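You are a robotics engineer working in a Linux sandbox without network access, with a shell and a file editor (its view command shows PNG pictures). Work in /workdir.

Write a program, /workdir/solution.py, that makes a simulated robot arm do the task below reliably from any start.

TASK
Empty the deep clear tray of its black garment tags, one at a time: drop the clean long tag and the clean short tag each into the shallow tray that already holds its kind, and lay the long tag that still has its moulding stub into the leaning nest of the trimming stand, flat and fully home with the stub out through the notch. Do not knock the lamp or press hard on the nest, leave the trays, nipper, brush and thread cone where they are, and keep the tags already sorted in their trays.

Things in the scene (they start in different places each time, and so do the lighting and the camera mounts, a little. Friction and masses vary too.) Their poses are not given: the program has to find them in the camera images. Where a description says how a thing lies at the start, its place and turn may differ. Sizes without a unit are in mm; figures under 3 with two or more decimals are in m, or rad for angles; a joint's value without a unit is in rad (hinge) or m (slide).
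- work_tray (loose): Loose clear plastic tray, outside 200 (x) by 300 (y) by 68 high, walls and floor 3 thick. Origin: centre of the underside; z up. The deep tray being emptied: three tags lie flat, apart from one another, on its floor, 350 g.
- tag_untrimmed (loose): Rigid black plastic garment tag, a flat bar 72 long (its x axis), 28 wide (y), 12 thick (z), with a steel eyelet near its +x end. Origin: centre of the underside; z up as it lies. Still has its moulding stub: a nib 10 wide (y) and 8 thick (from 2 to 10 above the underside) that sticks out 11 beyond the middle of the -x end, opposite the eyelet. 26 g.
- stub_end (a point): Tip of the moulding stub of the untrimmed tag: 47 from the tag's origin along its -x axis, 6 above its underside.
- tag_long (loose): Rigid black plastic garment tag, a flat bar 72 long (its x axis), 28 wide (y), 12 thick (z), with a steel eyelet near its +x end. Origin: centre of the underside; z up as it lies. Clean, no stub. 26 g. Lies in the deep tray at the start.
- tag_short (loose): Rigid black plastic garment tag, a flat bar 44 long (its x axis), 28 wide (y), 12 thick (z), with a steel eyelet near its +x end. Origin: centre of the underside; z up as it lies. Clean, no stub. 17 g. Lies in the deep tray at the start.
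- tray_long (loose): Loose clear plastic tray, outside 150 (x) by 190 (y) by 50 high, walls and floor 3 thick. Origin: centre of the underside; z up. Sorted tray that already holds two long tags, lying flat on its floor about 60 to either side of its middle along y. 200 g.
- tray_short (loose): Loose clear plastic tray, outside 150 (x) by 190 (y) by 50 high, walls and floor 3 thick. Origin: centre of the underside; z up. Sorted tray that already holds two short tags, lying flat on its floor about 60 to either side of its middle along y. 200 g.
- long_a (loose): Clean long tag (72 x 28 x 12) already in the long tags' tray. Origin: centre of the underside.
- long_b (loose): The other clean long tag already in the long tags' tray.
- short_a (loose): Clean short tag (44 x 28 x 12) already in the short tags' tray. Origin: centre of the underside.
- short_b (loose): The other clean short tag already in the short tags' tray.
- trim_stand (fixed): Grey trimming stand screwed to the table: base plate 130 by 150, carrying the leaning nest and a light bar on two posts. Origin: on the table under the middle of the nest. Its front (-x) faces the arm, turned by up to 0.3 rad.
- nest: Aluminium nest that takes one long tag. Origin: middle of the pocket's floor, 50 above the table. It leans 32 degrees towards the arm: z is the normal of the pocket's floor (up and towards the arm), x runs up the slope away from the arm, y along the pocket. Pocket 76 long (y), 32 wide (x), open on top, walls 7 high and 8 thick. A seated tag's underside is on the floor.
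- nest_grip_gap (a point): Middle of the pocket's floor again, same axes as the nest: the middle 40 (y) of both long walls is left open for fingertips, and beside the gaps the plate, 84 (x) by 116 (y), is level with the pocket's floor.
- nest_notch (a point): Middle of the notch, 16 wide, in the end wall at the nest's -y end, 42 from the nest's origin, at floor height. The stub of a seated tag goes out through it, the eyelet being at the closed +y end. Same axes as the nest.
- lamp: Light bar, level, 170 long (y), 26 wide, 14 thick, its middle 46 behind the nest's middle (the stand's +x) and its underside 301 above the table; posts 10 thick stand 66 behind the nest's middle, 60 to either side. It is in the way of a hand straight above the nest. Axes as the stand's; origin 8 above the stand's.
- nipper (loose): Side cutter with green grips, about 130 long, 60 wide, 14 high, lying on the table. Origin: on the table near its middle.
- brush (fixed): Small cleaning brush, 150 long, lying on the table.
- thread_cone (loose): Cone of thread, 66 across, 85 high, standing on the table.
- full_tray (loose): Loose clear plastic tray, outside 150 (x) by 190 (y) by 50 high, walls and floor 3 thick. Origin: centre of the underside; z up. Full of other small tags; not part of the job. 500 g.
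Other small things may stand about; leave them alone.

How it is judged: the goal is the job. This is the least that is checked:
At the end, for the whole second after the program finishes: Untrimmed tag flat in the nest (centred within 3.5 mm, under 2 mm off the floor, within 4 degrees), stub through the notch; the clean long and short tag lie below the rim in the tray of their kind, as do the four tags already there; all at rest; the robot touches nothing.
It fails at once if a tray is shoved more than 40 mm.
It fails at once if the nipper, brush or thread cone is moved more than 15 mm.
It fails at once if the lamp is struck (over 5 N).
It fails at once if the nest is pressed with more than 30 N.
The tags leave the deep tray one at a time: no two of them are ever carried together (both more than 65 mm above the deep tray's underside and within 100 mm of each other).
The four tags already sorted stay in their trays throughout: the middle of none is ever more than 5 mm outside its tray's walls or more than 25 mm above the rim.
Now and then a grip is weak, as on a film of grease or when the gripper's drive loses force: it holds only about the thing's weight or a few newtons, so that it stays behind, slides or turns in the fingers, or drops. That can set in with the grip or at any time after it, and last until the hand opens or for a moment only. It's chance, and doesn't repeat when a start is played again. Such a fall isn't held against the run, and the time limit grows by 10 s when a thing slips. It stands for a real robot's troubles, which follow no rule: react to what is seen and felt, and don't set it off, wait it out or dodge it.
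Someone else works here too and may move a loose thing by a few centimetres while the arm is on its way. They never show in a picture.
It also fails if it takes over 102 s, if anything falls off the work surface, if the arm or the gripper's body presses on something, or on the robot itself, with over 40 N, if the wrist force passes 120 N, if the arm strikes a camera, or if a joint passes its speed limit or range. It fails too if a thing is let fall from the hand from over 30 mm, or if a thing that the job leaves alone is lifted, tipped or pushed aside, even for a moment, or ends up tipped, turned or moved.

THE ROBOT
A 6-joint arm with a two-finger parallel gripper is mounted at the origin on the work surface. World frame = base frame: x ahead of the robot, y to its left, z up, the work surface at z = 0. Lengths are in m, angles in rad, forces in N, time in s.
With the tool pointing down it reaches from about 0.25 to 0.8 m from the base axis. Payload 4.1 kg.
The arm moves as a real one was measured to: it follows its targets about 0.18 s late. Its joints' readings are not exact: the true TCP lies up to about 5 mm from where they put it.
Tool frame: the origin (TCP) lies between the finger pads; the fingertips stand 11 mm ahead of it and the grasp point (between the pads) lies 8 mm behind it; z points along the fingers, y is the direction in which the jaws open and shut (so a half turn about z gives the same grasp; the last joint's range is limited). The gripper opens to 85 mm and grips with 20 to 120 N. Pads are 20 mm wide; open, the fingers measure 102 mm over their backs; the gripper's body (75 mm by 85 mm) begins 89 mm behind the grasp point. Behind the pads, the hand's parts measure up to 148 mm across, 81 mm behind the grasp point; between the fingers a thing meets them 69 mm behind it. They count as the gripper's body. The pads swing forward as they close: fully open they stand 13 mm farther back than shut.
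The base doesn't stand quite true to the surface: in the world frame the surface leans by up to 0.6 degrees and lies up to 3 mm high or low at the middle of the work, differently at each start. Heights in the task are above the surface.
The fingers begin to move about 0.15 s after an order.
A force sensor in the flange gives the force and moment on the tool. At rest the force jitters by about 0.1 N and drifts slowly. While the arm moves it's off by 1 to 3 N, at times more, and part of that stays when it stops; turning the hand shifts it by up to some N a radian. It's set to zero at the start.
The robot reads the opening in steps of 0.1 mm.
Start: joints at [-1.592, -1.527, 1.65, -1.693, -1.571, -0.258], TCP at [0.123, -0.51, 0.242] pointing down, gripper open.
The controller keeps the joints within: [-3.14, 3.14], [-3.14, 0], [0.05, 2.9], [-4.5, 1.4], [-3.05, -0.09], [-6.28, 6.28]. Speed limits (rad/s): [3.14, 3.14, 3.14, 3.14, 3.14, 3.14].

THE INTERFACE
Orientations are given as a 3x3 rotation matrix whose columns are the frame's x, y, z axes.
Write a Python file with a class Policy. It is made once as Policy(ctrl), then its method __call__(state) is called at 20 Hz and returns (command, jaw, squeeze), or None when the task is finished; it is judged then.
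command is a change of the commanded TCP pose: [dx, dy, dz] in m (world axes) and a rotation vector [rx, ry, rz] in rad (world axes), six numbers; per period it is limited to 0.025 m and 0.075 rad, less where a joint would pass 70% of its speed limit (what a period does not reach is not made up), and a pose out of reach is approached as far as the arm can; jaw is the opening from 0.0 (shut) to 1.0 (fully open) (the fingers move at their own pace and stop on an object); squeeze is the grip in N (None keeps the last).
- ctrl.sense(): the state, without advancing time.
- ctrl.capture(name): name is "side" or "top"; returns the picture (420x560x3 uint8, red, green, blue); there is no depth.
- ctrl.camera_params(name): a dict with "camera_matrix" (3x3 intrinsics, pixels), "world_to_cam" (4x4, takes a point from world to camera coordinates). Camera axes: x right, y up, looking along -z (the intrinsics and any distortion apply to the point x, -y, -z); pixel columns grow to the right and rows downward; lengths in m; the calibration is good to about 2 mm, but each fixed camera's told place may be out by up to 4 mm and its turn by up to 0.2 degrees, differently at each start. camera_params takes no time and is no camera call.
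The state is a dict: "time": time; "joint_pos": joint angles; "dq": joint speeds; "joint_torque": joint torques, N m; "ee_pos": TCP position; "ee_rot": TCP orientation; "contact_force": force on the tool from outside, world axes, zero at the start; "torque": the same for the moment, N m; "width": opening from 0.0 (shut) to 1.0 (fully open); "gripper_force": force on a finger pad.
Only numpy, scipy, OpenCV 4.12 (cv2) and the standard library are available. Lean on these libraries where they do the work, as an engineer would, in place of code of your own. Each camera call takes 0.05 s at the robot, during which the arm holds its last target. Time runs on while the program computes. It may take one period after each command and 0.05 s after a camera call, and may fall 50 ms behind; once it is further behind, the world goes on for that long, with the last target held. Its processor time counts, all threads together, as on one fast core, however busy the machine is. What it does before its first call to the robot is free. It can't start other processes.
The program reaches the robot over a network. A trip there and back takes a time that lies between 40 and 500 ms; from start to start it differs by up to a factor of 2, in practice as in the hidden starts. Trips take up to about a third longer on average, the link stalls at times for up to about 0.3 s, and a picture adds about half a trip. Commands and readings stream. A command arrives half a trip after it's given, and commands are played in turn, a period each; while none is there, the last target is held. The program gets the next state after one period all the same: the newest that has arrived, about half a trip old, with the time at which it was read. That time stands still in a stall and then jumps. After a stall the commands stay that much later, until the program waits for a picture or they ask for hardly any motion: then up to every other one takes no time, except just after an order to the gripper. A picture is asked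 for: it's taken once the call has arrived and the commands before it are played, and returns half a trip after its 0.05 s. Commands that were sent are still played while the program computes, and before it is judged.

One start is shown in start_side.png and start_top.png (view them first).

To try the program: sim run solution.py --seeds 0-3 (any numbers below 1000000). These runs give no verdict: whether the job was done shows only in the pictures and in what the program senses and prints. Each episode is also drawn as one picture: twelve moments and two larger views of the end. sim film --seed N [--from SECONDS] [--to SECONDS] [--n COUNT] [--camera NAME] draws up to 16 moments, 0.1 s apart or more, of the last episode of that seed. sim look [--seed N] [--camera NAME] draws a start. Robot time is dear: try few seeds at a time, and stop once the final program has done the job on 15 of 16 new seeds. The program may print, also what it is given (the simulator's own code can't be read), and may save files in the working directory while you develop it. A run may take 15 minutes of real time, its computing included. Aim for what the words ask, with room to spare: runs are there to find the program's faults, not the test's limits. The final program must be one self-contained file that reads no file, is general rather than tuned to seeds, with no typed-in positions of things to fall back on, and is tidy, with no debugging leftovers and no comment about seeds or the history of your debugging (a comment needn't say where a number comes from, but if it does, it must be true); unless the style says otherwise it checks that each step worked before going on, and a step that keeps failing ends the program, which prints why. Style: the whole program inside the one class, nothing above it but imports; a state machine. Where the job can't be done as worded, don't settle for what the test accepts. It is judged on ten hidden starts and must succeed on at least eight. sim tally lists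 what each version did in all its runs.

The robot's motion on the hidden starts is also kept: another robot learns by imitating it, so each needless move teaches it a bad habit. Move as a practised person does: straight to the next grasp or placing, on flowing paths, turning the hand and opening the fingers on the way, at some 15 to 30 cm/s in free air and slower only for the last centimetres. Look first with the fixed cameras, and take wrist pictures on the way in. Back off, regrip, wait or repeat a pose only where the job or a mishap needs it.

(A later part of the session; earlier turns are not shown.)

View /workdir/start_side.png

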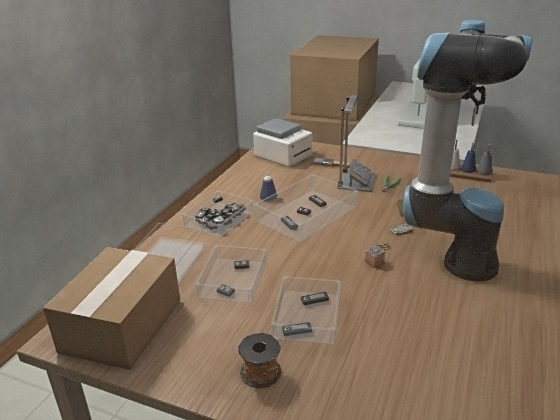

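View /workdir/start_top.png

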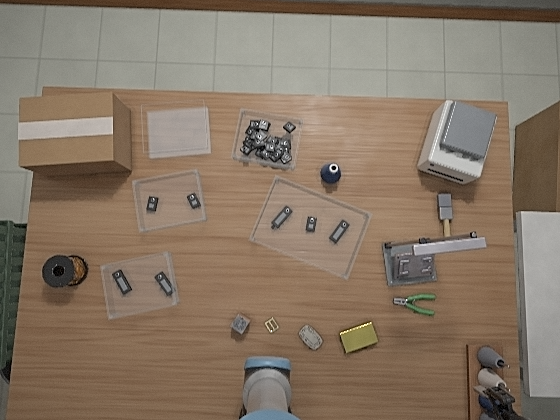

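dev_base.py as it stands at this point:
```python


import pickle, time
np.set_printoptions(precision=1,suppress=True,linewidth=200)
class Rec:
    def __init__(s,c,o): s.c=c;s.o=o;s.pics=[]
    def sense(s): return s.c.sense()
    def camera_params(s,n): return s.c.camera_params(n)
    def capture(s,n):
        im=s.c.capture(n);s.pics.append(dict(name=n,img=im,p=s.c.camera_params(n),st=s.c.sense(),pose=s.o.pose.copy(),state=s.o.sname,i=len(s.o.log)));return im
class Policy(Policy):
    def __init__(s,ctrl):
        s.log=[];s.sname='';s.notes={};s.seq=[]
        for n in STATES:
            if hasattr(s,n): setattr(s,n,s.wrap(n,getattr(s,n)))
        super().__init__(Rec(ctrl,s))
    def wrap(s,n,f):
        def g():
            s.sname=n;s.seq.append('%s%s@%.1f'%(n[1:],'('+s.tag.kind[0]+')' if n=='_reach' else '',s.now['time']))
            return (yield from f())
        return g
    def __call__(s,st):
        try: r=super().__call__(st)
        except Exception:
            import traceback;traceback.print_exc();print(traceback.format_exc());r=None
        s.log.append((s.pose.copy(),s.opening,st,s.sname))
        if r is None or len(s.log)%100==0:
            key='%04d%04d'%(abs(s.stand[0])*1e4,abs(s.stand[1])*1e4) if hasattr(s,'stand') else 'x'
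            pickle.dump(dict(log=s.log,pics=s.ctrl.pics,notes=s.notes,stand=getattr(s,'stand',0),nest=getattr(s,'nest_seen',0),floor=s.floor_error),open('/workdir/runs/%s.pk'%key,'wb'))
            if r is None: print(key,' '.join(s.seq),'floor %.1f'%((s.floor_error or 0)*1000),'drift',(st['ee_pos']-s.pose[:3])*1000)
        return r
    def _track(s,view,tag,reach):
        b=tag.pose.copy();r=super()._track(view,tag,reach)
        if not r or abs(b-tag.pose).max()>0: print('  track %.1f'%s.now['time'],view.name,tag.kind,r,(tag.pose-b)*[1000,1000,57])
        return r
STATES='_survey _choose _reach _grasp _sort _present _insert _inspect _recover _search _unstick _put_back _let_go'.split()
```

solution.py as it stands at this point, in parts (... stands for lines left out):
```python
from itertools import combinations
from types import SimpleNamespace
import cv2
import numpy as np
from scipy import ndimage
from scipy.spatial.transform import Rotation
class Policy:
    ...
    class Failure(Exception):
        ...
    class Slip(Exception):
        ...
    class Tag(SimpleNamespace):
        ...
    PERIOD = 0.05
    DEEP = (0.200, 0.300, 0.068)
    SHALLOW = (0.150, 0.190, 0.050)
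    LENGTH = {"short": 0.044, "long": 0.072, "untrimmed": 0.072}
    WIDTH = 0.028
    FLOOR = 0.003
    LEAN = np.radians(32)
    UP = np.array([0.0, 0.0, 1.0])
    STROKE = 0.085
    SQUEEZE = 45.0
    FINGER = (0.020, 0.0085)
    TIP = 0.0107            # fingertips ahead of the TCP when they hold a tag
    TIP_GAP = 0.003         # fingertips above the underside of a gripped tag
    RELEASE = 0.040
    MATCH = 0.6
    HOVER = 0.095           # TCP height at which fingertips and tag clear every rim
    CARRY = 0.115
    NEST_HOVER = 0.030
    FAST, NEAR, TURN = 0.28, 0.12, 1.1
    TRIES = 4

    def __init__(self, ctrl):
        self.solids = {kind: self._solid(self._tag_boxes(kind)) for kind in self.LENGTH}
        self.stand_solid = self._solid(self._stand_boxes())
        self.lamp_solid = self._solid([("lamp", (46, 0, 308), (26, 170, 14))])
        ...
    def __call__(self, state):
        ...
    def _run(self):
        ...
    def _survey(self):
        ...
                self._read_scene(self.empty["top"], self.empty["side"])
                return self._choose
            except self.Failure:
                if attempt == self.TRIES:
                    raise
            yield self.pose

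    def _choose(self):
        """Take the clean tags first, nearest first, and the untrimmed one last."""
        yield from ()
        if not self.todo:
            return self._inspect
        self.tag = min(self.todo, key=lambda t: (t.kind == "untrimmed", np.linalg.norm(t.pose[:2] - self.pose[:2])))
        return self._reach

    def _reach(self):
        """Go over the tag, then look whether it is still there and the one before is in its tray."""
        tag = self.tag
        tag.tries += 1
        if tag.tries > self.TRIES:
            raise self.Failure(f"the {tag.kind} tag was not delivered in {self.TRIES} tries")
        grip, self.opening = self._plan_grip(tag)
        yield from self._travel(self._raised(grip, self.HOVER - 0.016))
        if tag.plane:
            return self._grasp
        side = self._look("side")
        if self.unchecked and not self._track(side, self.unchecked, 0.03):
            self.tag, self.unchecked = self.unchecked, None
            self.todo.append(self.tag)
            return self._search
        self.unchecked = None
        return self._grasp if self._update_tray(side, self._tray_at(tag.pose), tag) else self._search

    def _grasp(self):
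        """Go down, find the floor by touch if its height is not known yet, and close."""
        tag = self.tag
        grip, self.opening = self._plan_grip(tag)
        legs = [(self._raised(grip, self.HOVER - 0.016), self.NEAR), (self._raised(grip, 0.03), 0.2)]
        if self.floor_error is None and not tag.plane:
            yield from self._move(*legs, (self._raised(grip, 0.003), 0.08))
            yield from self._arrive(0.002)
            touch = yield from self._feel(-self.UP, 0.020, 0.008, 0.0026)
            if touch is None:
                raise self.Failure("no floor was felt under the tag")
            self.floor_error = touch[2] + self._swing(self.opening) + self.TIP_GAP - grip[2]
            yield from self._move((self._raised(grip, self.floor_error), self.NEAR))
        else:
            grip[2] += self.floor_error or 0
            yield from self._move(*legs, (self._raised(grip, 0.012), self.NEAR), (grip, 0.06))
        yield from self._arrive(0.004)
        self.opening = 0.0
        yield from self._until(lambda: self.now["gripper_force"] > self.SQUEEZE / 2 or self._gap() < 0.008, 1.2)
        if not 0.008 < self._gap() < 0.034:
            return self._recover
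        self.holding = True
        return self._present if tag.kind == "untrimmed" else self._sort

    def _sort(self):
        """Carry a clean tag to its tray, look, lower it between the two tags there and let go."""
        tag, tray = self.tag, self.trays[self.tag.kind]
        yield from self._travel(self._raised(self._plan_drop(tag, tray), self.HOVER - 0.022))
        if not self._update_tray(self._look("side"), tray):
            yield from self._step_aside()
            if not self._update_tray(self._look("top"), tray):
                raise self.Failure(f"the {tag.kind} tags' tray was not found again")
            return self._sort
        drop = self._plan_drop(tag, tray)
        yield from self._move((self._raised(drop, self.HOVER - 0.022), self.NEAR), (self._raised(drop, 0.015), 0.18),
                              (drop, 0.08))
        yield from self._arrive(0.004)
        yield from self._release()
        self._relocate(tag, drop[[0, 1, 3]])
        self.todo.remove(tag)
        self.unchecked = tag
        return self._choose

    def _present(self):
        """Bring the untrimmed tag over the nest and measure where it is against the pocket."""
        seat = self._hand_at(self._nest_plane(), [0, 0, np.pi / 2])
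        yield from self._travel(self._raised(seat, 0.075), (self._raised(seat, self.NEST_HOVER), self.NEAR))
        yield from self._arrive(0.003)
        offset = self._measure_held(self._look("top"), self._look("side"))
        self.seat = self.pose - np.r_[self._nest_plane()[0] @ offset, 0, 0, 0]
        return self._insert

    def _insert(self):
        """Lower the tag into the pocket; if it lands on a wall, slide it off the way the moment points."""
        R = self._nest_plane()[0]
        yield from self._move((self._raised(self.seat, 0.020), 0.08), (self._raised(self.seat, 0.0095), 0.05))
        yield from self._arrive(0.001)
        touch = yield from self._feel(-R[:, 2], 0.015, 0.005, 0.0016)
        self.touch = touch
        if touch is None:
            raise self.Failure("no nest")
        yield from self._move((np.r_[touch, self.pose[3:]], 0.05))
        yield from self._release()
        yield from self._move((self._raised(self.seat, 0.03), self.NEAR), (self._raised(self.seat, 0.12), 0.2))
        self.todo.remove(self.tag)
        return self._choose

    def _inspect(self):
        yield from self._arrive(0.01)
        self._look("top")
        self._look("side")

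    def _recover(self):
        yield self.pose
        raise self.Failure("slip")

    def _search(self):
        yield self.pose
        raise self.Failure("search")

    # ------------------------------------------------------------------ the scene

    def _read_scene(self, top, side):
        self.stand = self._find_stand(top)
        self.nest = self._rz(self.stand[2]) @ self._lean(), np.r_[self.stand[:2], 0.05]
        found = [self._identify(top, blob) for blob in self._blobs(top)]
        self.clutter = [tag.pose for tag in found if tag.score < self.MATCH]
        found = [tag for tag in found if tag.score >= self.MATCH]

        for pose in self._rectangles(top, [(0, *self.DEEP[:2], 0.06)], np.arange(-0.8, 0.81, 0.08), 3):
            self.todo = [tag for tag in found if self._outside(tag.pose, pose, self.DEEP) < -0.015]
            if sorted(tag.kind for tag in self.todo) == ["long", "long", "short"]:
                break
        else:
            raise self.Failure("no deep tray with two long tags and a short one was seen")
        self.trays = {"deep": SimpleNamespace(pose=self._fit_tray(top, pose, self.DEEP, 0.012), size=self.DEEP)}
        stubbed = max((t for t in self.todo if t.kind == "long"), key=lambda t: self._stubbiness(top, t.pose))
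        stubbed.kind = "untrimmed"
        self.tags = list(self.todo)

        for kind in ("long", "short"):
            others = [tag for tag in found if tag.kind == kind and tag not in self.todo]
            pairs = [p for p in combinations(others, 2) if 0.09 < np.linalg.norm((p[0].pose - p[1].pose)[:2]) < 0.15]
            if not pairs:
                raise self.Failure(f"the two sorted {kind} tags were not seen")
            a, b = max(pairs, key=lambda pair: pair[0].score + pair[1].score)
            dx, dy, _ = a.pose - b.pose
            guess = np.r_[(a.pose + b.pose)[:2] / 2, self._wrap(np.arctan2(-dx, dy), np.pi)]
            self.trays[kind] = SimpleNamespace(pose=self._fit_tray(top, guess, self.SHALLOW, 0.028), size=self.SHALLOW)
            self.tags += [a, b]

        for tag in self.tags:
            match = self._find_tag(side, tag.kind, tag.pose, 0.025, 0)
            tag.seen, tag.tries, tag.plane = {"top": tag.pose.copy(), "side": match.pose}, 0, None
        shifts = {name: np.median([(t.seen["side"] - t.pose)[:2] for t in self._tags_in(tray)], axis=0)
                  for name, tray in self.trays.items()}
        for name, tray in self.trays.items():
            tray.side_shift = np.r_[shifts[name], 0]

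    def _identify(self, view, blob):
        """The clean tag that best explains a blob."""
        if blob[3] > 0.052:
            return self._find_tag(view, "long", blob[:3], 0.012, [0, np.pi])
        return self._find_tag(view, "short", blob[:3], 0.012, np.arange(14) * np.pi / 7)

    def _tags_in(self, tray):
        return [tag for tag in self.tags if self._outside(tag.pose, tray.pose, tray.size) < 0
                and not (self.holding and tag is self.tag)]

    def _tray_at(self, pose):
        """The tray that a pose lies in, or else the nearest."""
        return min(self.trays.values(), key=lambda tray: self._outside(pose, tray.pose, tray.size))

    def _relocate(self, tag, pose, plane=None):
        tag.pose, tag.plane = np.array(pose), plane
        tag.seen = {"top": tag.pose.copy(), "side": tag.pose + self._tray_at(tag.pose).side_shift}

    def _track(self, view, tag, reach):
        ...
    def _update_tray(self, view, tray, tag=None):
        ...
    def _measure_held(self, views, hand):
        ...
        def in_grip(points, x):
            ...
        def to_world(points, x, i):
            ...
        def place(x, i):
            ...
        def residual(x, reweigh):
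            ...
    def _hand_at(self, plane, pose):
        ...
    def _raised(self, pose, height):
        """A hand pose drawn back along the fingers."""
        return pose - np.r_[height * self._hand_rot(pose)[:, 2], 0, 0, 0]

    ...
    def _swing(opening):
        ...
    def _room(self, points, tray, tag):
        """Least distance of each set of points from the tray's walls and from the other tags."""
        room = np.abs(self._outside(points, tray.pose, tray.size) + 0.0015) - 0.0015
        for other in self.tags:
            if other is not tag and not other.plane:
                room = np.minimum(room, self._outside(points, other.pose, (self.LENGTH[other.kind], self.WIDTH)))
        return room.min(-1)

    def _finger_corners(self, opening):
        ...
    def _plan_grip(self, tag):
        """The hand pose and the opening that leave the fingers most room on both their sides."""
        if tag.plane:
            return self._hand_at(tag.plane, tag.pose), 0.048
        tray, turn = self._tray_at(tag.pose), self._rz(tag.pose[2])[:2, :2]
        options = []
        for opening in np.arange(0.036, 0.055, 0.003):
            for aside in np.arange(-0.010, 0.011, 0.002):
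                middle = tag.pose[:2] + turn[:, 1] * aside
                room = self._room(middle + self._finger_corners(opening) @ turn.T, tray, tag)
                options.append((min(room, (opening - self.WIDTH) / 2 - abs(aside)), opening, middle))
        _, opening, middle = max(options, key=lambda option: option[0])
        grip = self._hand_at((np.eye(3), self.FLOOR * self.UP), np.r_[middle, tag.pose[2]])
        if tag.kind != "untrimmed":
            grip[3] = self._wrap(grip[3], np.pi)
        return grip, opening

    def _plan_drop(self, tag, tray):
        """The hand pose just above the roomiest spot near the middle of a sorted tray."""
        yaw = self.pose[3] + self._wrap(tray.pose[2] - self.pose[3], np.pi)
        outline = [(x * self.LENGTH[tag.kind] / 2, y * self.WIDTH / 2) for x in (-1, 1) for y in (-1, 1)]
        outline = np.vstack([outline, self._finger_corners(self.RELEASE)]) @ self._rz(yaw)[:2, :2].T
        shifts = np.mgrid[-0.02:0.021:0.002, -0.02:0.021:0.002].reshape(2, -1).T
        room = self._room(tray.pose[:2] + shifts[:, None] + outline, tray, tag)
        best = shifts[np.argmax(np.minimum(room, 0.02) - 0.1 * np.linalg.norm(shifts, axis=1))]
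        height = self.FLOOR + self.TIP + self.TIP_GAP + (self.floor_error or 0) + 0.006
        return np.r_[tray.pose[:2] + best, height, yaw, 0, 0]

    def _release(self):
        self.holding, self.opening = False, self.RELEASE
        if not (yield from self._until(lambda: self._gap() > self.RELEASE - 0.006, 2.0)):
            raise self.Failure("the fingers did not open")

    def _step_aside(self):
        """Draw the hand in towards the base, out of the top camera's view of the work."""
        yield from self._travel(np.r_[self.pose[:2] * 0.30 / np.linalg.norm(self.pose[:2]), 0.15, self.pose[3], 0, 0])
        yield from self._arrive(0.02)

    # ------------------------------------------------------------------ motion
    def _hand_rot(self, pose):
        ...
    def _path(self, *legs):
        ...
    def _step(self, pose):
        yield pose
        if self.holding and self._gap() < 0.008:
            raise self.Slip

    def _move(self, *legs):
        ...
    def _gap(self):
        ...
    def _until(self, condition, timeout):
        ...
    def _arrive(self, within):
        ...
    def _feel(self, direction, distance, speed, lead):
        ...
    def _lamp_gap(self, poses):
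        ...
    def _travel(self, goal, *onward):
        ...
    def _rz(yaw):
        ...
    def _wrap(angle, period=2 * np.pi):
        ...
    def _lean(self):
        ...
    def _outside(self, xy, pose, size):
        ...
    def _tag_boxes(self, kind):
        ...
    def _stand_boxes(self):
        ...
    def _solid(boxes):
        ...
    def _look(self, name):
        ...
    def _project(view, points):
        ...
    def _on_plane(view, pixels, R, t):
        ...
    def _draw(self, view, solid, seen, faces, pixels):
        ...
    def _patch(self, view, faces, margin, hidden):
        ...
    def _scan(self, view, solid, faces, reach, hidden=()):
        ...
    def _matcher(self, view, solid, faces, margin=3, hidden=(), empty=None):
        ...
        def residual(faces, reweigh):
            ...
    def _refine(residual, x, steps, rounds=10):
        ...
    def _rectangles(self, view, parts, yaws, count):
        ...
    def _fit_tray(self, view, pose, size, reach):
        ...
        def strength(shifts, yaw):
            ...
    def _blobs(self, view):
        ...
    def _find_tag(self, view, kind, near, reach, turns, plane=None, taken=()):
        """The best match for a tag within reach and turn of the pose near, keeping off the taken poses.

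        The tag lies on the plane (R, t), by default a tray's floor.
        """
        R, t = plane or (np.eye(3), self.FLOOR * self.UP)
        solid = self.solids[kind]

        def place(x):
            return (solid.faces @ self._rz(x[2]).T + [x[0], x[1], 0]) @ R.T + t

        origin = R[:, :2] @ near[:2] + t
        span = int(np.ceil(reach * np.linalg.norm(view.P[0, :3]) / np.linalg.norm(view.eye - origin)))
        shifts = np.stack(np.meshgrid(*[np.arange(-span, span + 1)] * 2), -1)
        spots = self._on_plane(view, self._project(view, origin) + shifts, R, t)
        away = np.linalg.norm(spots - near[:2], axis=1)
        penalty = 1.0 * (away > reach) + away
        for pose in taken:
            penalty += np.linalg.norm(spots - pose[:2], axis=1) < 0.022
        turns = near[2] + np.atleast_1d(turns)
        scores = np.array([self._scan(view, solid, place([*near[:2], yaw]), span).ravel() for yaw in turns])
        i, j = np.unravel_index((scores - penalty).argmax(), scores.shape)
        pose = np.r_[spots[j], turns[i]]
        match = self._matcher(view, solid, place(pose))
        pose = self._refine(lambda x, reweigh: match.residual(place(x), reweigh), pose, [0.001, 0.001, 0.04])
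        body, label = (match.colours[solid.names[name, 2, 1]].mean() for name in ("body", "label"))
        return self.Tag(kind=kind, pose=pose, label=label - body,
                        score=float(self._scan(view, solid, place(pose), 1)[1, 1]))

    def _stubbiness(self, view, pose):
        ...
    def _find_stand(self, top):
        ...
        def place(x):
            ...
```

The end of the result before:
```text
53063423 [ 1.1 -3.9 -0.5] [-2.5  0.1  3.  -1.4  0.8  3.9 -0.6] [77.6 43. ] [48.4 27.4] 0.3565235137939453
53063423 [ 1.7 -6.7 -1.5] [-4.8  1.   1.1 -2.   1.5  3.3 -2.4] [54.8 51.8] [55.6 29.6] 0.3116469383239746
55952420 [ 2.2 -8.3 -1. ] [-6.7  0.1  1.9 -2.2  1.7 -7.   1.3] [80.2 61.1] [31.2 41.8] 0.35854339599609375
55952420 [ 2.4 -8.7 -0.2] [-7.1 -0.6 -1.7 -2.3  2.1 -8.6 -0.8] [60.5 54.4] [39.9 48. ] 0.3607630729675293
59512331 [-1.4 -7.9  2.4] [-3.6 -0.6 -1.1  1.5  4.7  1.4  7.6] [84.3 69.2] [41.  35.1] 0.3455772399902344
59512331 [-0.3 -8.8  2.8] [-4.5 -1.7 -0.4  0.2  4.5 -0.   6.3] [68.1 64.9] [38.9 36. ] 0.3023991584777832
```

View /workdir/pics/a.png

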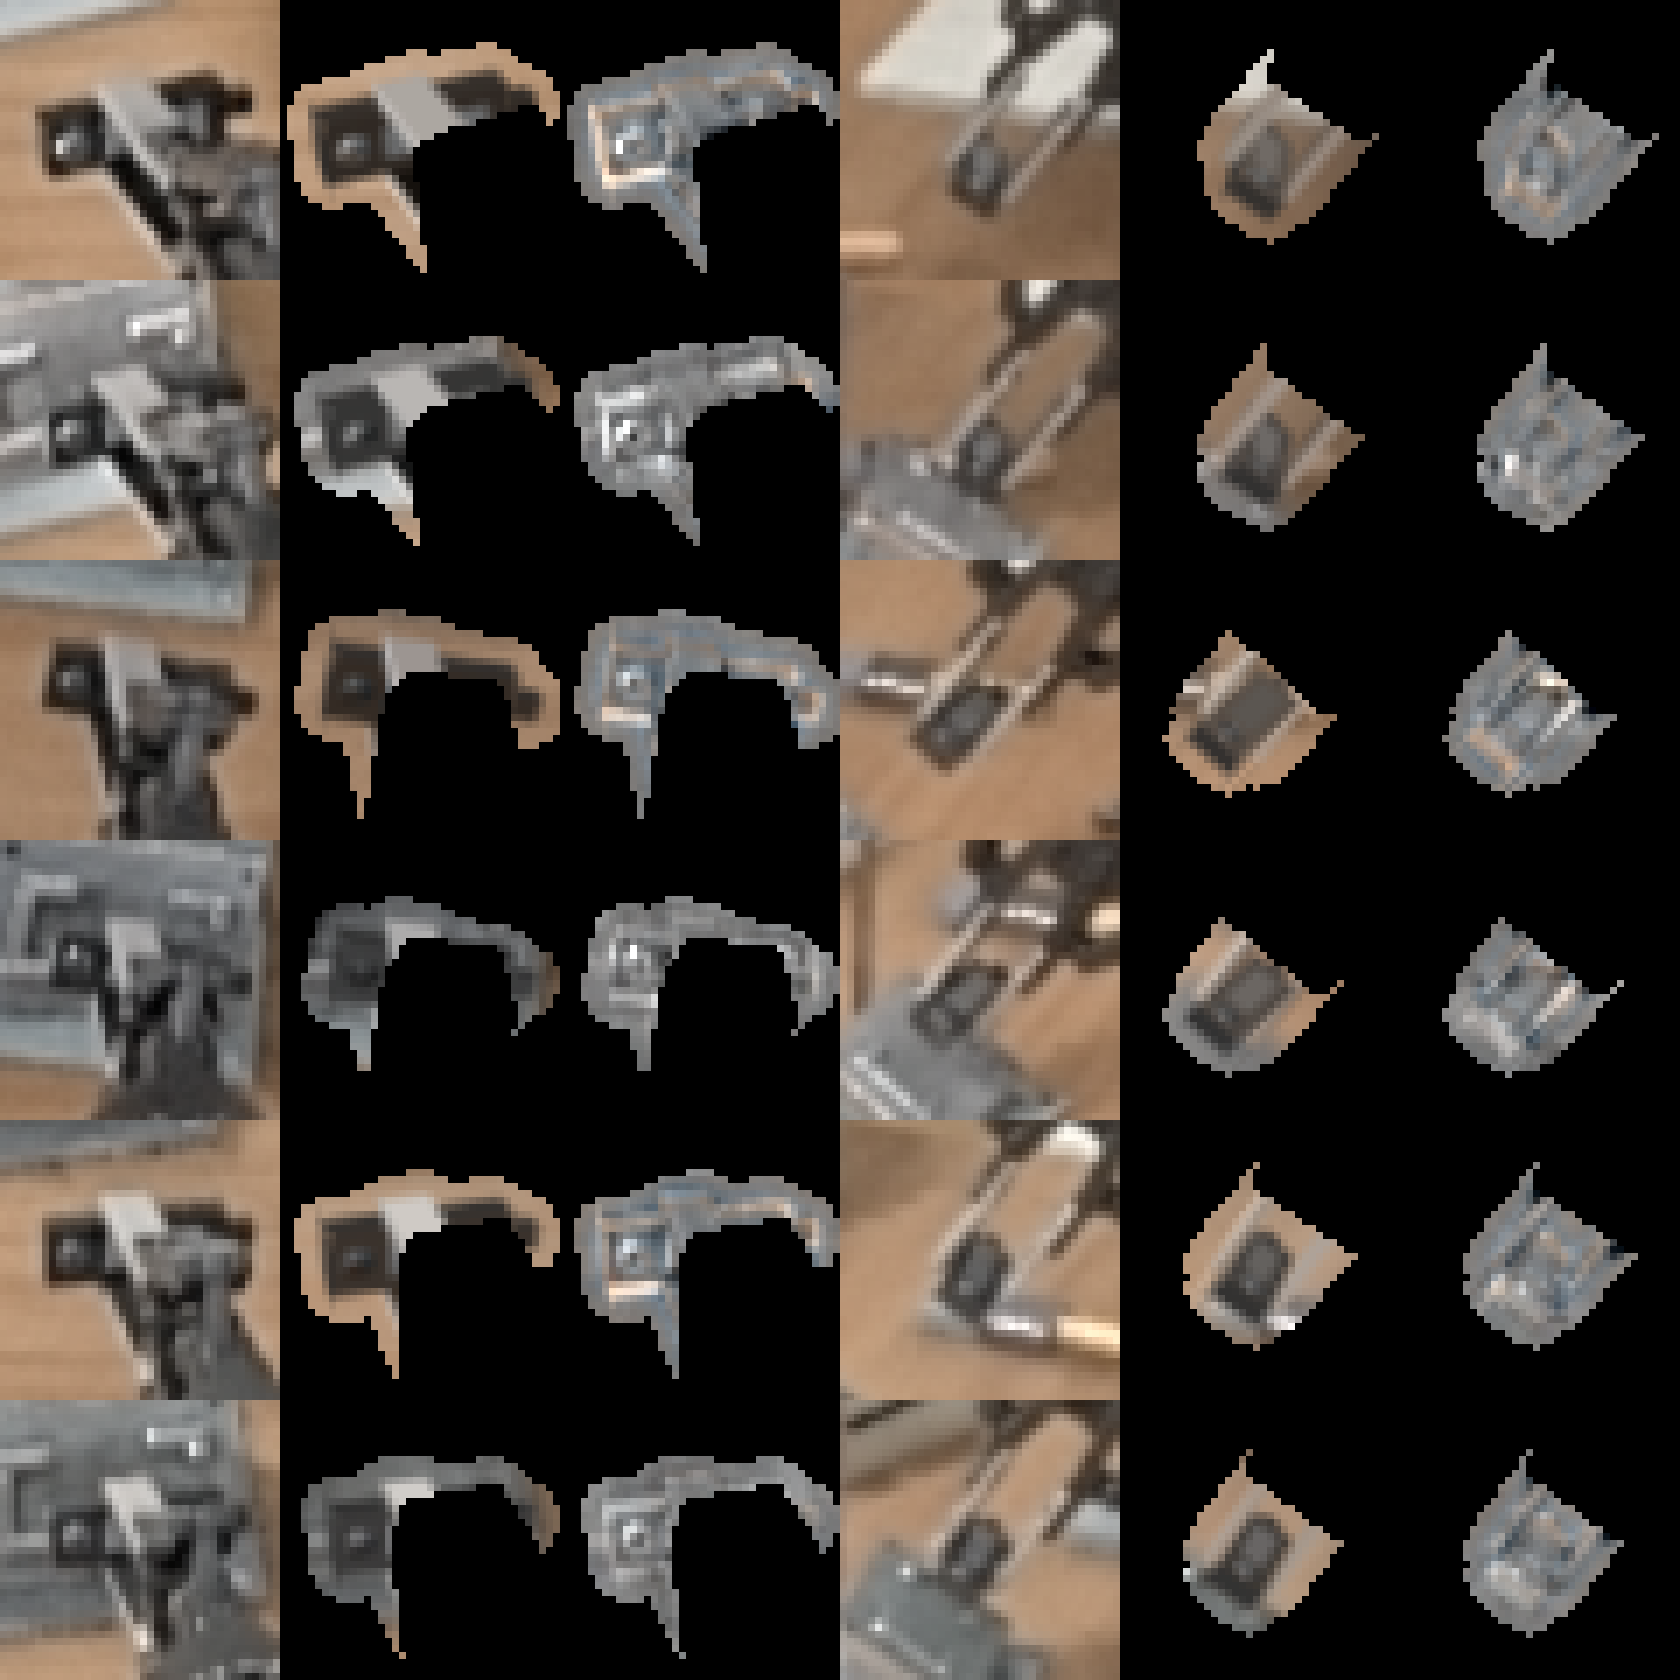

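```bash
cd /workdir; cat > ed.py <<'E'
import re
s=open('/workdir/solution.py').read()
def sub(name,new):
    global s
    m=re.search(r'(    @staticmethod\n)?    def %s\(.*?(?=\n    (def |@static|# ---)|\Z)'%name,s,re.S)
    assert m,name
    s=s[:m.start()]+new.strip('\n')+('\n' if new.strip() else '')+s[m.end()+(0 if new.strip() else 1):]
def rep(a,b):
    global s
    assert a in s,a
    s=s.replace(a,b)
def save(): open('/workdir/solution.py','w').write(s)
E
python3 - <<'E'
from ed import *
sub('_choose','''
    def _choose(self):
        """Take the clean tags first, nearest first, and the untrimmed one last."""
        if self.todo:
            self.tag = min(self.todo, key=lambda t: (t.kind == "untrimmed", np.linalg.norm(t.pose[:2] - self.pose[:2])))
            return self._reach
        if self.unchecked:
            yield from self._step_aside()
            if not self._delivered(self._look("side")):
                return self._search
        return None
''')
sub('_reach','''
    def _reach(self):
        """Go over the tag, then look whether it is still there and the one before is in its tray."""
        tag = self.tag
        tag.tries += 1
        if tag.tries > self.TRIES:
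            raise self.Failure(f"the {tag.kind} tag was not delivered in {self.TRIES} tries")
        grip, opening = self._plan_grip(tag)
        yield from self._travel(self._raised(grip, self.HOVER), opening=opening)
        if tag.in_nest:
            return self._grasp
        side = self._look("side")
        if not self._delivered(side):
            return self._search
        if self._update_tray(side, self._tray_at(tag.pose), [tag]):
            return self._grasp
        return self._grasp if tag.just_found else self._search
''')
sub('_grasp','''
    def _grasp(self):
        """Go down, find the floor by touch where its height is not known yet, and close."""
        tag = self.tag
        grip, self.opening = self._plan_grip(tag)
        if self.floor_error is None or self._outside(tag.pose, self.trays["deep"].pose, self.DEEP) > 0 or tag.in_nest:
            if not (yield from self._lower(self._raised(grip, 0.010 if tag.in_nest else 0.001))):
                return self._search
            yield from self._arrive(0.002)
            touch = yield from self._feel(self._hand_rot(grip)[:, 2], 0.025, gently=tag.in_nest)
            if touch is None:
                raise self.Failure("no floor was felt under the tag")
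            felt = self._raised(np.r_[touch.at, grip[3:]], self._swing(self.opening) + self.TIP_GAP)
            if self.floor_error is None:
                self.floor_error = felt[2] - grip[2]
            yield from self._move((felt, self.NEAR))
        elif not (yield from self._lower(grip)):
            return self._search
        yield from self._arrive(0.005)
        self.opening = 0.0
        yield from self._until(lambda: self.now["gripper_force"] > self.SQUEEZE / 2 or self._gap() < self.SHUT, 1.2)
        if not self.SHUT < self._gap() < self.WIDTH + 0.004:
            return self._recover
        self.holding, tag.just_found, tag.turn_in_hand = True, False, tag.pose[2] - grip[3]
        return self._present if tag.kind == "untrimmed" else self._sort
''')
sub('_sort','''
    def _sort(self):
        """Carry a clean tag to its tray, look whether that is still there, and lay the tag between the two in it."""
        tag, tray = self.tag, self.trays[self.tag.kind]
        yield from self._travel(self._raised(self._plan_drop(tag, tray), self.HOVER - self.DROP))
        if not self._update_tray(self._look("side"), tray, self._tags_in(tray)):
            yield from self._step_aside()
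            if not self._update_tray(self._look("top"), tray, self._tags_in(tray)):
                raise self.Failure(f"the {tag.kind} tags' tray was not found again")
            yield from self._travel(self._raised(self._plan_drop(tag, tray), self.HOVER - self.DROP))
        yield from self._set_down(tag, tray)
        self.todo.remove(tag)
        self.unchecked = tag
        return self._choose
''')
sub('_present','''
    def _present(self):
        """Bring the untrimmed tag before the nest, turned as it will lie, and measure it against the pocket."""
        R, t = self.nest
        seat = self._hand_at(self.nest, [0, 0, np.pi / 2])
        yield from self._travel(seat + np.r_[R @ self.SHOW, 0, 0, 0])
        yield from self._arrive(0.004)
        top, side = self._look("top"), self._look("side")
        held = self._measure_held((top, side), self.pose)
        if held.score < 0.5 or abs(held.slid) > 0.009 or abs(held.pitch) > 0.25 or held.sunk < -0.003:
            return self._put_back
        sight = held.origin - top.eye
        height = self.pose[2] - (self.TIP + self.TIP_GAP + held.sunk) * R[2, 2] - self.floor_error
        origin = held.origin + sight * (height - held.origin[2]) / sight[2]
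        level = Rotation.from_rotvec(R[:, 0] * held.pitch * (abs(held.pitch) > 0.05))
        mouth = t + self.WALL * R[:, 2]
        self.entry = self._hand_pose(mouth + level.apply(self.pose[:3] - origin), level.as_matrix() @ self._hand_rot(seat))
        self.sight = (mouth - top.eye) / np.linalg.norm(mouth - top.eye)
        return self._insert
''')
sub('_insert','''
    def _insert(self):
        """Bring the tag in along the top camera's line of sight, which meets the pocket's mouth whatever
        the error in height. It is inside once a wall is felt from the side."""
        R = self.nest[0]
        before = [self.entry - np.r_[self.sight * d, 0, 0, 0] for d in (0.030, 0.014, 0.006)]
        yield from self._move(*zip(before, (0.2, self.NEAR, 0.05)))
        yield from self._arrive(0.0015)
        touch = yield from self._feel(self.sight, 0.022)
        if touch is None:
            return self._put_back
        force = touch.force @ R
        self.wall = touch if np.hypot(*force[:2]) > 1.2 * force[2] else (yield from self._feel_lower_wall())
        self.entry[:3] = touch.at
        return self._seat if self.wall else self._hunt

    def _hunt(self):
        """The tag has landed on the walls: try the places around that spot."""
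        R = self.nest[0]
        for dx, dy in ((0, -1), (0, 1), (-1, 0), (1, 0), (-1, -1), (1, -1), (-1, 1), (1, 1)):
            yield from self._move((self._nudged(self.pose, R[:, 2] * 0.001), 0.05),
                                  (self._nudged(self.entry, R @ [0.003 * dx, 0.003 * dy, 0.001]), 0.05))
            yield from self._arrive(0.0006)
            if (yield from self._feel(-R[:, 2], 0.004)) is None:
                self.wall = yield from self._feel_lower_wall()
                return self._seat if self.wall else self._put_back
        return self._put_back

    def _seat(self):
        """Ease off the wall, lower the tag onto the pocket's floor, let go and draw back."""
        R = self.nest[0]
        push = self.wall.force @ R * [1, 1, 0]
        yield from self._move((self._nudged(self.pose, R @ push / np.linalg.norm(push) * 0.001), 0.05))
        if (yield from self._feel(-R[:, 2], 0.010)) is None:
            return self._put_back
        yield from self._release()
        yield from self._move((self._raised(self.pose, 0.025), self.NEAR),
                              (self._nudged(self.pose, R @ [-0.03, 0, 0.12]), 0.22))
        return self._inspect
''')
sub('_inspect','''
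    def _inspect(self):
        """Check in the top picture that the tag lies square in the pocket."""
        seated = np.array([0, 0, np.pi / 2])
        yield from self._arrive(0.02)
        match = self._find_tag(self._look("top"), "untrimmed", seated, 0.008, 0, self.nest)
        self.dbg2 = match
        if match.score < 0.4 or np.any(np.abs(match.pose - seated) > [0.0035, 0.0035, 0.04]):
            return self._search
        self.todo.remove(self.tag)
        self.tag.in_nest, self.tag.pose = True, match.pose
        return self._choose

    def _put_back(self):
        """Lay a tag that sits badly in the fingers back in the deep tray, to take it afresh."""
        tray = self.trays["deep"]
        yield from self._travel(self._raised(self._plan_drop(self.tag, tray), self.HOVER - self.DROP))
        yield from self._set_down(self.tag, tray)
        return self._reach
''')
sub('_recover','''
    def _recover(self):
        """The fingers are empty: stop, and look for the tag nearby if it cannot have fallen far."""
        self.holding, lost_at = False, self.now["ee_pos"]
        for share in (0.8, 0.7, 0.5):
            yield self.pose + share * self.velocity
        if not self.tag.in_nest and np.linalg.norm(lost_at - np.r_[self.tag.pose[:2], 0]) < 0.06:
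            self.tag.just_found = False
            return self._reach
        self.tag.last_felt = lost_at[:2]
        return self._search
''')
sub('_search','''
    def _search(self):
        """Move out of the way and look for the tag all over the top picture."""
        tag = self.tag
        yield from self._step_aside()
        top = self._look("top")
        others = [t for t in self.tags if t is not tag and not t.in_nest]
        for tray in self.trays.values():
            self._update_tray(top, tray, [t for t in self._tags_in(tray) if t is not tag])
        taken = [t.pose for t in others]
        known = np.array([pose[:2] for pose in taken + self.clutter])
        turns = np.arange(24) * np.pi / 12
        matches = [self._find_tag(top, tag.kind, blob[:3], 0.012, turns, taken=taken) for blob in self._blobs(top)
                   if np.linalg.norm(known - blob[:2], axis=1).min() > 0.015]
        matches.append(self._find_tag(top, tag.kind, np.r_[tag.last_felt, 0], 0.07, turns, taken=taken))
        matches.append(self._find_tag(top, tag.kind, np.zeros(3), 0.035, turns, self.nest))
        matches = [m for m in matches if m.in_nest or self._outside(m.pose, self.stand, (0.07, 0.11)) > 0]
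        match = max(matches, key=lambda m: m.score)
        if match.score < 0.5:
            raise self.Failure(f"the {tag.kind} tag is nowhere to be seen")
        self._relocate(tag, match.pose, match.in_nest)
        tag.just_found = True
        if tag.kind == "untrimmed" and match.label < 8:
            raise self.Failure("the untrimmed tag has fallen face down or on its side")
        if tag.kind != "untrimmed" and tag in self._tags_in(self.trays[tag.kind]):
            self.todo.remove(tag)
            return self._choose
        return self._reach
''')
rep('''            tag.seen, tag.tries, tag.plane = {"top": tag.pose.copy(), "side": match.pose}, 0, None
''','''            tag.seen = {"top": tag.pose.copy(), "side": match.pose}
            tag.tries, tag.just_found, tag.last_felt = 0, False, tag.pose[:2]
''')
sub('_tags_in','''
    def _tags_in(self, tray):
        return [tag for tag in self._lying() if self._outside(tag.pose, tray.pose, tray.size) < 0]

    def _lying(self):
        """The tags that are neither in the hand nor on the nest."""
        return [tag for tag in self.tags if not tag.in_nest and not (self.holding and tag is self.tag)]
''')
sub('_relocate','''
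    def _relocate(self, tag, pose, in_nest=False):
        tag.pose, tag.in_nest, tag.last_felt = np.array(pose), in_nest, self.stand[:2] if in_nest else pose[:2]
        tag.seen = {"top": tag.pose.copy(), "side": tag.pose + self._tray_at(tag.pose).side_shift}
''')
sub('_track','''
    def _track(self, view, tag):
        """Look for a tag near where this camera last had it, and carry any change over to its pose."""
        last = tag.seen[view.name]
        taken = [t.seen[view.name] for t in self._lying() if t is not tag]
        match = self._find_tag(view, tag.kind, last, 0.008, 0)
        if match.score < 0.72:
            wider = self._find_tag(view, tag.kind, last, 0.06, 0.2 * np.arange(-4, 5), taken=taken)
            match = max(match, wider, key=lambda m: m.score)
        self.dbg3 = match
        if match.score < 0.5:
            return False
        change = match.pose - last
        if np.linalg.norm(change * [1, 1, 0.03]) > 0.003:
            tag.pose = tag.pose + change
            tag.seen = {name: pose + change for name, pose in tag.seen.items()}
        return True

    def _delivered(self, side):
        """Whether the clean tag last let go is seen in its tray; if not, it is the one to work on again."""
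        tag, self.unchecked = self.unchecked, None
        if tag is None or (self._track(side, tag) and tag in self._tags_in(self.trays[tag.kind])):
            return True
        self.todo.append(tag)
        self.tag = tag
        return False
''')
sub('_update_tray','''
    def _update_tray(self, view, tray, tags):
        """Follow some of a tray's tags, and the tray too if they have been moved; tells if all were seen."""
        before = [tag.pose for tag in tags]
        all_seen = all([self._track(view, tag) for tag in tags])
        if any(np.linalg.norm((tag.pose - pose)[:2]) > 0.008 for tag, pose in zip(tags, before)):
            shift = tray.side_shift if view.name == "side" else 0
            tray.pose = self._fit_tray(view, tray.pose + shift, tray.size, 0.06) - shift
        return all_seen
''')
sub('_hand_at','''
    def _hand_pose(self, position, R):
        """The hand pose for a TCP position and orientation, its yaw mid-range for the last joint."""
        tilt = Rotation.align_vectors(-R[:, 2], self.UP)[0]
        x = tilt.inv().apply(R[:, 0])
        return np.r_[position, np.pi / 4 + self._wrap(np.arctan2(x[1], x[0]) - np.pi / 4), tilt.as_rotvec()[:2]]

    def _hand_at(self, plane, pose):
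        """The hand pose that grips a tag lying at pose on the plane (R, t)."""
        R, t = plane
        return self._hand_pose(t + R @ np.r_[pose[:2], self.TIP + self.TIP_GAP], R @ self._rz(pose[2]) * [1, -1, -1])

    @staticmethod
    def _nudged(pose, shift):
        return pose + np.r_[shift, 0, 0, 0]
''')
rep("return pose - np.r_[height * self._hand_rot(pose)[:, 2], 0, 0, 0]","return self._nudged(pose, -height * self._hand_rot(pose)[:, 2])")
rep('''        for other in self.tags:
            if other is not tag and not other.plane:
''','''        room = np.minimum(room, self._outside(points, self.stand, (0.112, 0.152)))
        for other in self._lying():
            if other is not tag:
''')
rep('''        if tag.plane:
            return self._hand_at(tag.plane, tag.pose), 0.048
''','''        if tag.in_nest:
            return self._hand_at(self.nest, tag.pose), 0.050
''')
rep("(np.eye(3), self.FLOOR * self.UP), np.r_[middle","(np.eye(3), (self.FLOOR + (self.floor_error or 0)) * self.UP), np.r_[middle")
rep("+ (self.floor_error or 0) + 0.006","+ self.floor_error + self.DROP")
rep("yaw = self.pose[3] + self._wrap(tray.pose[2] - self.pose[3], np.pi)","yaw = self._wrap(tray.pose[2], np.pi)")
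sub('_release','')
sub('_step_aside','')
rep("return self.Tag(kind=kind, pose=pose, label=label - body,","return self.Tag(kind=kind, pose=pose, in_nest=plane is not None, label=label - body,")
rep("self._gap() < 0.008:\n            raise","self._gap() < self.SHUT:\n            raise")
sub('_feel','''
    def _lower(self, goal):
        """Go down along the fingers to goal, slowing at the end; stops and tells if something is in the way."""
        down = self._hand_rot(goal)[:, 2]
        free = self.now["contact_force"]
        above = self._raised(goal, (goal - self.pose)[:3] @ down)
        for pose in self._path((above, self.NEAR), (self._raised(goal, 0.025), 0.2),
                               (self._raised(goal, 0.008), self.NEAR), (goal, 0.06)):
            yield from self._step(pose)
            if (free - self.now["contact_force"]) @ down > 10:
                back = self._raised(np.r_[self.now["ee_pos"], goal[3:]], 0.002)
                for pose in np.linspace(self.pose, back, 4)[1:]:
                    yield from self._step(pose)
                return False
        return True

    def _feel(self, direction, distance, gently=True):
        """Creep on until contact and stop there; returns its place and force, or None if nothing was met.

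        The target never runs far ahead of the last reading, which bounds the force however late
        the readings are.
        """
        speed, lead = (0.0055, 0.0017) if gently else (0.008, 0.0025)
        start, forces = self.pose[:3].copy(), []
        for _ in range(round((distance / speed * 2 + 2) / self.PERIOD)):
            forces.append(self.now["contact_force"])
            force = forces[-1] - np.median(forces[-14:-3] or forces, axis=0)
            if -force @ direction > 2.2:
                touch = SimpleNamespace(at=self.now["ee_pos"].copy(), force=force)
                yield from self._step(np.r_[touch.at, self.pose[3:]])
                return touch
            sent, reached = (self.pose[:3] - start) @ direction, (self.now["ee_pos"] - start) @ direction
            if reached > distance - 0.0003:
                break
            step = np.clip(min(reached + lead, distance) - sent, 0, speed * self.PERIOD)
            yield from self._step(self._nudged(self.pose, direction * step))
        return None

    def _feel_lower_wall(self):
        """Lift the tag clear of what it rests on and slide it down the slope; only inside is there a wall."""
        R = self.nest[0]
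        yield from self._move((self._nudged(self.pose, R[:, 2] * 0.001), 0.05))
        return (yield from self._feel(-R[:, 0], 0.0055))

    def _release(self):
        self.holding, self.opening = False, self.RELEASE
        if not (yield from self._until(lambda: self._gap() > self.RELEASE - 0.006, 2.0)):
            raise self.Failure("the fingers did not open")

    def _set_down(self, tag, tray):
        drop = self._plan_drop(tag, tray)
        yield from self._lower(drop)
        yield from self._arrive(0.006)
        yield from self._release()
        self._relocate(tag, drop[[0, 1, 3]] + [0, 0, tag.turn_in_hand])

    def _step_aside(self):
        """Draw the hand in towards the base, out of the top camera's view of the work."""
        yield from self._travel(np.r_[self.pose[:2] * 0.30 / np.linalg.norm(self.pose[:2]), 0.15, self.pose[3], 0, 0])
        yield from self._arrive(0.02)
''')
sub('_travel','''
    def _travel(self, goal, opening=None):
        """Back out along the fingers, then go to goal over the rims, bowing towards the arm's base as
        far as the lamp requires. The fingers take the opening once they are clear."""
        rise = (0.12 if self.pose[4:].any() else self.HOVER + 0.012) - self.pose[2]
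        start = self._raised(self.pose, max(rise, 0))
        bow = min(1.0, np.linalg.norm(goal[:2] - start[:2]) / 0.15)
        routes = []
        for pull in (0, 0.03, 0.06, 0.10, 0.14, 0.18):
            via = [start + share * (goal - start) for share in (0.25, 0.75)]
            for pose in via:
                radius = np.linalg.norm(pose[:2])
                pose[:2] *= max(radius - pull, 0.30) / radius
                pose[2] += bow * max(self.CARRY - pose[2], 0)
            path = self._path((start, 0.2), *[(pose, self.FAST) for pose in (*via, goal)])
            gap = self._lamp_gap(path)
            routes.append((min(gap, 0.04) - 0.02 * pull, path))
            if gap > 0.04:
                break
        gap, path = max(routes, key=lambda route: route[0])
        if gap < 0:
            raise self.Failure("there is no way past the lamp")
        for pose in path:
            if opening and pose[2] > 0.06:
                self.opening = opening
            yield from self._step(pose)
''')
rep('''    HOVER = 0.095           # TCP height at which fingertips and tag clear every rim
    CARRY = 0.115
    NEST_HOVER = 0.030
''','''    SHUT = 0.004
    DROP = 0.006            # underside of a tag above a tray's floor when it is let go
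    HOVER = 0.080           # lift above the gripping height at which fingertips and tag clear every rim
    CARRY = 0.112           # TCP height between places
    SHOW = np.array([-0.047, 0, 0.095])     # where the tag is measured, in the nest's axes: seen against the wood
    WALL = 0.007
''')
save()
E
python3 - <<'E'
s=open('/workdir/dev_base.py').read()
s=s.replace("def _track(s,view,tag,reach):","def _track(s,view,tag):").replace("super()._track(view,tag,reach)","super()._track(view,tag)").replace("if not r or abs(b-tag.pose).max()>0:","if not r or abs(b-tag.pose)[:2].max()>.007 or s.dbg3.score<.62:").replace("*[1000,1000,57])","*[1000,1000,57],'%.2f'%s.dbg3.score)")
s=s.replace("_unstick","_hunt _seat").replace("nest=getattr(s,'nest_seen',0),","")
s=s.replace("STATES='","""    def _measure_held(s,v,h):
        r=super()._measure_held(v,h);print('  held',s.nest[0].T@(r.origin-h[:3])*1000+[0,0,13.7],s.dbg[0][:3]*[1000,1000,57],np.array(s.dbg[3])*100,'grip %.0f'%s.now['gripper_force']);return r
    def _feel(s,d,dist,gently=True):
        r=yield from super()._feel(d,dist,gently)
        if gently and not getattr(s,'quiet',0):
            R=s.nest[0];e=s.__dict__.setdefault('e0',s.entry.copy()) if hasattr(s,'entry') else s.pose
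            print('  feel',s.sname,R.T@d,None if r is None else '%s F%s'%(R.T@(r.at-e[:3])*1000,R.T@r.force))
        return r
    def _find_tag(s,v,k,near,reach,turns,plane=None,taken=()):
        r=super()._find_tag(v,k,near,reach,turns,plane,taken)
        if s.sname in('_inspect',) or (s.sname=='_search' and np.size(turns)>20): print('  ',s.sname,r.in_nest,r.pose*[1000,1000,57.3],'%.2f l%.0f'%(r.score,r.label))
        return r
STATES='""")
s=s.replace("            if r is None: print(key,","""            if r is None:
                w=[l for l in s.log if l[1]==0 and 20<l[2]['width']*85<30 and l[2]['gripper_force']<30 and l[3]!='_grasp']
                if w: print('  weak',w[0][3],'%.1f-%.1f'%(w[0][2]['time'],w[-1][2]['time']),np.median([l[2]['gripper_force'] for l in w]).round())
                print(key,""")
open('/workdir/dev_base.py','w').write(s)
E
cat > dev_probe.py <<'E'
class Policy(Policy):
    def _release(s):
        if s.sname=='_seat':
            s.quiet=1;R=s.nest[0];p0=s.pose.copy();mid=np.array([0,0,.0012]);at=lambda v:s._nudged(p0,R@v);hits=[]
            for ax in (1,0):
                h=[]
                for sg in (-1,1):
                    yield from s._move((at(mid),.03));yield from s._arrive(.0003)
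                    q=yield from s._feel(sg*R[:,ax],.0055)
                    h.append(np.nan if q is None else (R.T@(q.at-p0[:3]))[ax])
                hits.append(h)
                if not np.isnan(h).any(): mid[ax]=np.mean(h)
            truth=at(mid-[0,0,.0012])[:3];s.notes['truth']=truth;s.notes['hits']=hits
            e=R.T@(truth+R[:,2]*.007-s.e0[:3]);g=R.T@s.sight
            print('  walls y,x',np.ravel(hits)*1000,'MISS',(e-g*e[2]/g[2])[:2]*1000,'depth %.1f'%(e[2]*1000),'grip %.0f'%s.now['gripper_force'])
            yield from s._move((at(mid-[.001,0,.0012]),.03));yield from s._arrive(.0005)
        yield from super()._release()
E
cat solution.py dev_base.py dev_probe.py > dev.py; sim run dev.py --seeds 1-6 | grep -v drawn
```

```text
seed 1: ran (47.03 s, 1.44 s of it while the program computed)
  peaks (forces smoothed over 0.04 s; joint_speed as a share of its limit): {'wrist_N': 24.16, 'joint_speed': 0.51}
  printed:
      track 12.8 side long True [ 0.2  4.9 -1.3] 0.56
      held [-4.8 10.6 -1.2] [4.5 2.  2.3] [66.4 59.3] grip 45
      feel _insert [-0.5 -0.3 -0.8] [-1.1 -0.8 -1.9] F[0.1 0.6 5.2]
      feel _insert [-1. -0.  0.] None
      feel _hunt [ 0.  0. -1.] [-1.1 -3.8 -1.9] F[-0.7  0.8  5.7]
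      feel _hunt [ 0.  0. -1.] [-1.1  2.2 -1.9] F[-0.4  1.   5. ]
      feel _hunt [ 0.  0. -1.] [-4.1 -0.8 -1.8] F[-0.7  1.5  7.7]
      feel _hunt [ 0.  0. -1.] None
      feel _hunt [-1. -0.  0.] [-0.9 -0.8 -3.9] F[ 2.3 -0.  -0.9]
      feel _seat [ 0.  0. -1.] [ 0.1 -0.9 -8.8] F[-1.   1.9  9. ]
      walls y,x [-2.3  2.  -1.1  3.2] MISS [ 2.3 -0.4] depth -1.8 grip 45
       _inspect True [ 0.9 -0.7 89.6] 0.69 l58
    Done: the clean tags are sorted and the untrimmed tag is seated.
      weak _sort 7.2-7.2 24.0
    46534091 survey@0.0 choose@0.0 reach(l)@0.0 grasp@3.7 sort@7.2 choose@11.1 reach(s)@11.1 grasp@12.8 sort@14.4 choose@18.0 reach(u)@18.0 grasp@20.4 present@22.0 insert@24.9 hunt@30.1 seat@36.5 inspect@45.4 choose@45.4 floor -1.6 drift [ 14.9  -0.2 -12.6]
seed 2: ran (43.62 s, 1.36 s of it while the program computed)
  peaks (forces smoothed over 0.04 s; joint_speed as a share of its limit): {'wrist_N': 37.06, 'joint_speed': 0.46}
  printed:
      held [ 2.1 -7.4 -1.5] [-6.3  0.6  1.4] [74.5 67. ] grip 45
      feel _insert [-0.4 -0.2 -0.9] [-1.1 -0.5 -2.5] F[0.2 0.3 2.7]
      feel _insert [-1.  0. -0.] None
      feel _hunt [-0. -0. -1.] None
      feel _hunt [-1.  0. -0.] [-2.  -3.5 -4.5] F[ 2.3 -0.2 -0.2]
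      feel _seat [-0. -0. -1.] [-1.1 -3.6 -9.5] F[-0.8 -0.1  4.1]
      walls y,x [-1.4  2.3 -1.   1.6] MISS [ 0.4 -2.6] depth -2.5 grip 45
       _inspect True [ 1.2 -2.3 90.4] 0.62 l64
    Done: the clean tags are sorted and the untrimmed tag is seated.
    55952417 survey@0.0 choose@0.0 reach(l)@0.0 grasp@4.0 sort@8.2 choose@11.7 reach(s)@11.7 grasp@13.3 sort@15.1 choose@18.5 reach(u)@18.5 grasp@19.9 present@21.7 insert@24.2 hunt@30.1 seat@32.8 inspect@41.9 choose@41.9 floor -2.8 drift [ 15.   -2.1 -12.2]
seed 3: ran (39.49 s, 1.19 s of it while the program computed)
  peaks (forces smoothed over 0.04 s; joint_speed as a share of its limit): {'wrist_N': 32.8, 'joint_speed': 0.5}
  printed:
      held [-2.1 -7.2  0.9] [-3.9  1.2 -1. ] [80.3 63.2] grip 45
      feel _insert [-0.4 -0.2 -0.9] [-1.3 -0.8 -3.8] F[4.  0.4 0.9]
      feel _seat [ 0.  0. -1.] [-0.4 -0.7 -6.9] F[-0.5  0.4  3.1]
      walls y,x [-1.2  2.3 -0.7  1.2] MISS [-0.1 -0.2] depth 0.1 grip 45
       _inspect True [ 1.  -0.9 91.5] 0.62 l72
    Done: the clean tags are sorted and the untrimmed tag is seated.
      weak _sort 15.8-18.7 17.0
    59522331 survey@0.0 choose@0.0 reach(s)@0.0 grasp@3.8 sort@8.2 choose@11.9 reach(l)@11.9 grasp@13.7 sort@15.5 choose@19.1 reach(u)@19.1 grasp@20.7 present@22.4 insert@25.4 seat@29.7 inspect@37.8 choose@37.9 floor -6.2 drift [ 13.1   1.3 -10.8]
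seed 4: ran (37.5 s, 1.32 s of it while the program computed)
  peaks (forces smoothed over 0.04 s; joint_speed as a share of its limit): {'wrist_N': 34.97, 'joint_speed': 0.45}
  printed:
      held [-4.4  1.   2.3] [3.6 0.1 0.9] [72.2 77.2] grip 45
      feel _insert [-0.3 -0.2 -0.9] [-2.5 -1.1 -6.7] F[0.5 0.6 2.4]
      feel _insert [-1. -0. -0.] [-3.4 -1.1 -5.7] F[ 2.8 -0.2 -0.7]
      feel _seat [-0. -0. -1.] [-2.4 -1.3 -6.9] F[-0.9 -0.1  4.1]
      walls y,x [-0.1  4.  -1.   2.9] MISS [-1.4  0.7] depth 0.1 grip 45
       _inspect True [ 0.3 -0.1 90. ] 0.63 l101
    Done: the clean tags are sorted and the untrimmed tag is seated.
    62962671 survey@0.0 choose@0.0 reach(s)@0.0 grasp@4.2 sort@7.5 choose@10.7 reach(l)@10.7 grasp@12.2 sort@13.7 choose@16.9 reach(u)@16.9 grasp@19.1 present@20.8 insert@22.6 seat@28.1 inspect@36.0 choose@36.0 floor 1.0 drift [ 14.8  -3.4 -12.2]
seed 5: ran (37.6 s, 1.33 s of it while the program computed)
  peaks (forces smoothed over 0.04 s; joint_speed as a share of its limit): {'wrist_N': 22.58, 'joint_speed': 0.55}
  printed:
      held [-3.1 -0.3  1.1] [-0.6  0.8 -0.8] [76.  63.4] grip 46
      feel _insert [-0.4 -0.2 -0.9] [-2.7 -1.4 -6.1] F[3.  0.6 1. ]
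      feel _seat [ 0.  0. -1.] [-1.8 -1.2 -9.7] F[-0.8 -0.1  2.2]
      walls y,x [-2.2  2.  -0.9  3.3] MISS [ 0.8 -0.7] depth -2.7 grip 46
       _inspect True [ 1.4 -1.2 90.1] 0.65 l69
    Done: the clean tags are sorted and the untrimmed tag is seated.
    53802516 survey@0.0 choose@0.0 reach(s)@0.0 grasp@4.2 sort@7.8 choose@11.3 reach(l)@11.3 grasp@12.7 sort@14.3 choose@17.3 reach(u)@17.3 grasp@19.1 present@20.6 insert@23.2 seat@27.7 inspect@36.0 choose@36.0 floor -2.8 drift [ 13.2  -0.7 -10.7]
seed 6: ran (48.73 s, 2.26 s of it while the program computed)
  peaks (forces smoothed over 0.04 s; joint_speed as a share of its limit): {'wrist_N': 17.84, 'joint_speed': 0.55}
  printed:
       _search False [796.5 212.1 185.4] 0.37 l0
       _search False [766.4  13.1 187.4] 0.28 l37
       _search False [779.1 257.5  96. ] 0.29 l1
       _search False [725.3 -15.9 451.2] 0.41 l46
       _search False [538.3 124.8 344.1] 0.90 l65
       _search False [299.6 208.7 180.9] 0.30 l20
       _search False [ 103.4 -682.3 -103.6] 0.29 l11
       _search False [ 83.  783.8 304.1] 0.42 l0
       _search False [538.4 124.8 344.1] 0.90 l65
       _search True [ 23.  -26.3 194.9] 0.33 l-1
      held [-2.2 -3.1  2. ] [-1.2  0.2  1.5] [72.6 70.9] grip 46
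      feel _insert [-0.5 -0.2 -0.8] [0.9 0.3 1.4] F[0.8 0.7 3.9]
      feel _insert [-1. -0.  0.] None
      feel _hunt [ 0. -0. -1.] [ 1.  -2.8  1.5] F[-0.1 -0.2  2.6]
      feel _hunt [ 0. -0. -1.] [0.9 3.2 1.7] F[0.1 0.1 2.6]
      feel _hunt [ 0. -0. -1.] None
      feel _hunt [-1. -0.  0.] [-2.6  0.3 -0.6] F[ 2.8  0.6 -0.6]
      feel _seat [ 0. -0. -1.] [-1.7  0.5 -5.3] F[-0.3  0.7  3.2]
      walls y,x [-2.6  1.  -0.8  1.7] MISS [-2.2 -0.8] depth 1.7 grip 46
       _inspect True [-2.6 -1.3 90.7] 0.78 l49
    Done: the clean tags are sorted and the untrimmed tag is seated.
      weak _present 21.7-21.9 4.0
    51943099 survey@0.0 choose@0.0 reach(l)@0.0 grasp@4.2 sort@7.5 choose@11.1 reach(s)@11.1 grasp@13.0 sort@14.6 choose@18.1 reach(u)@18.1 grasp@19.7 present@21.3 recover@22.0 search@22.2 reach(u)@23.4 grasp@25.8 present@27.3 insert@30.2 hunt@34.6 seat@39.2 inspect@47.2 choose@47.2 floor -0.6 drift [ 12.9   2.3 -11. ]
6 run
```

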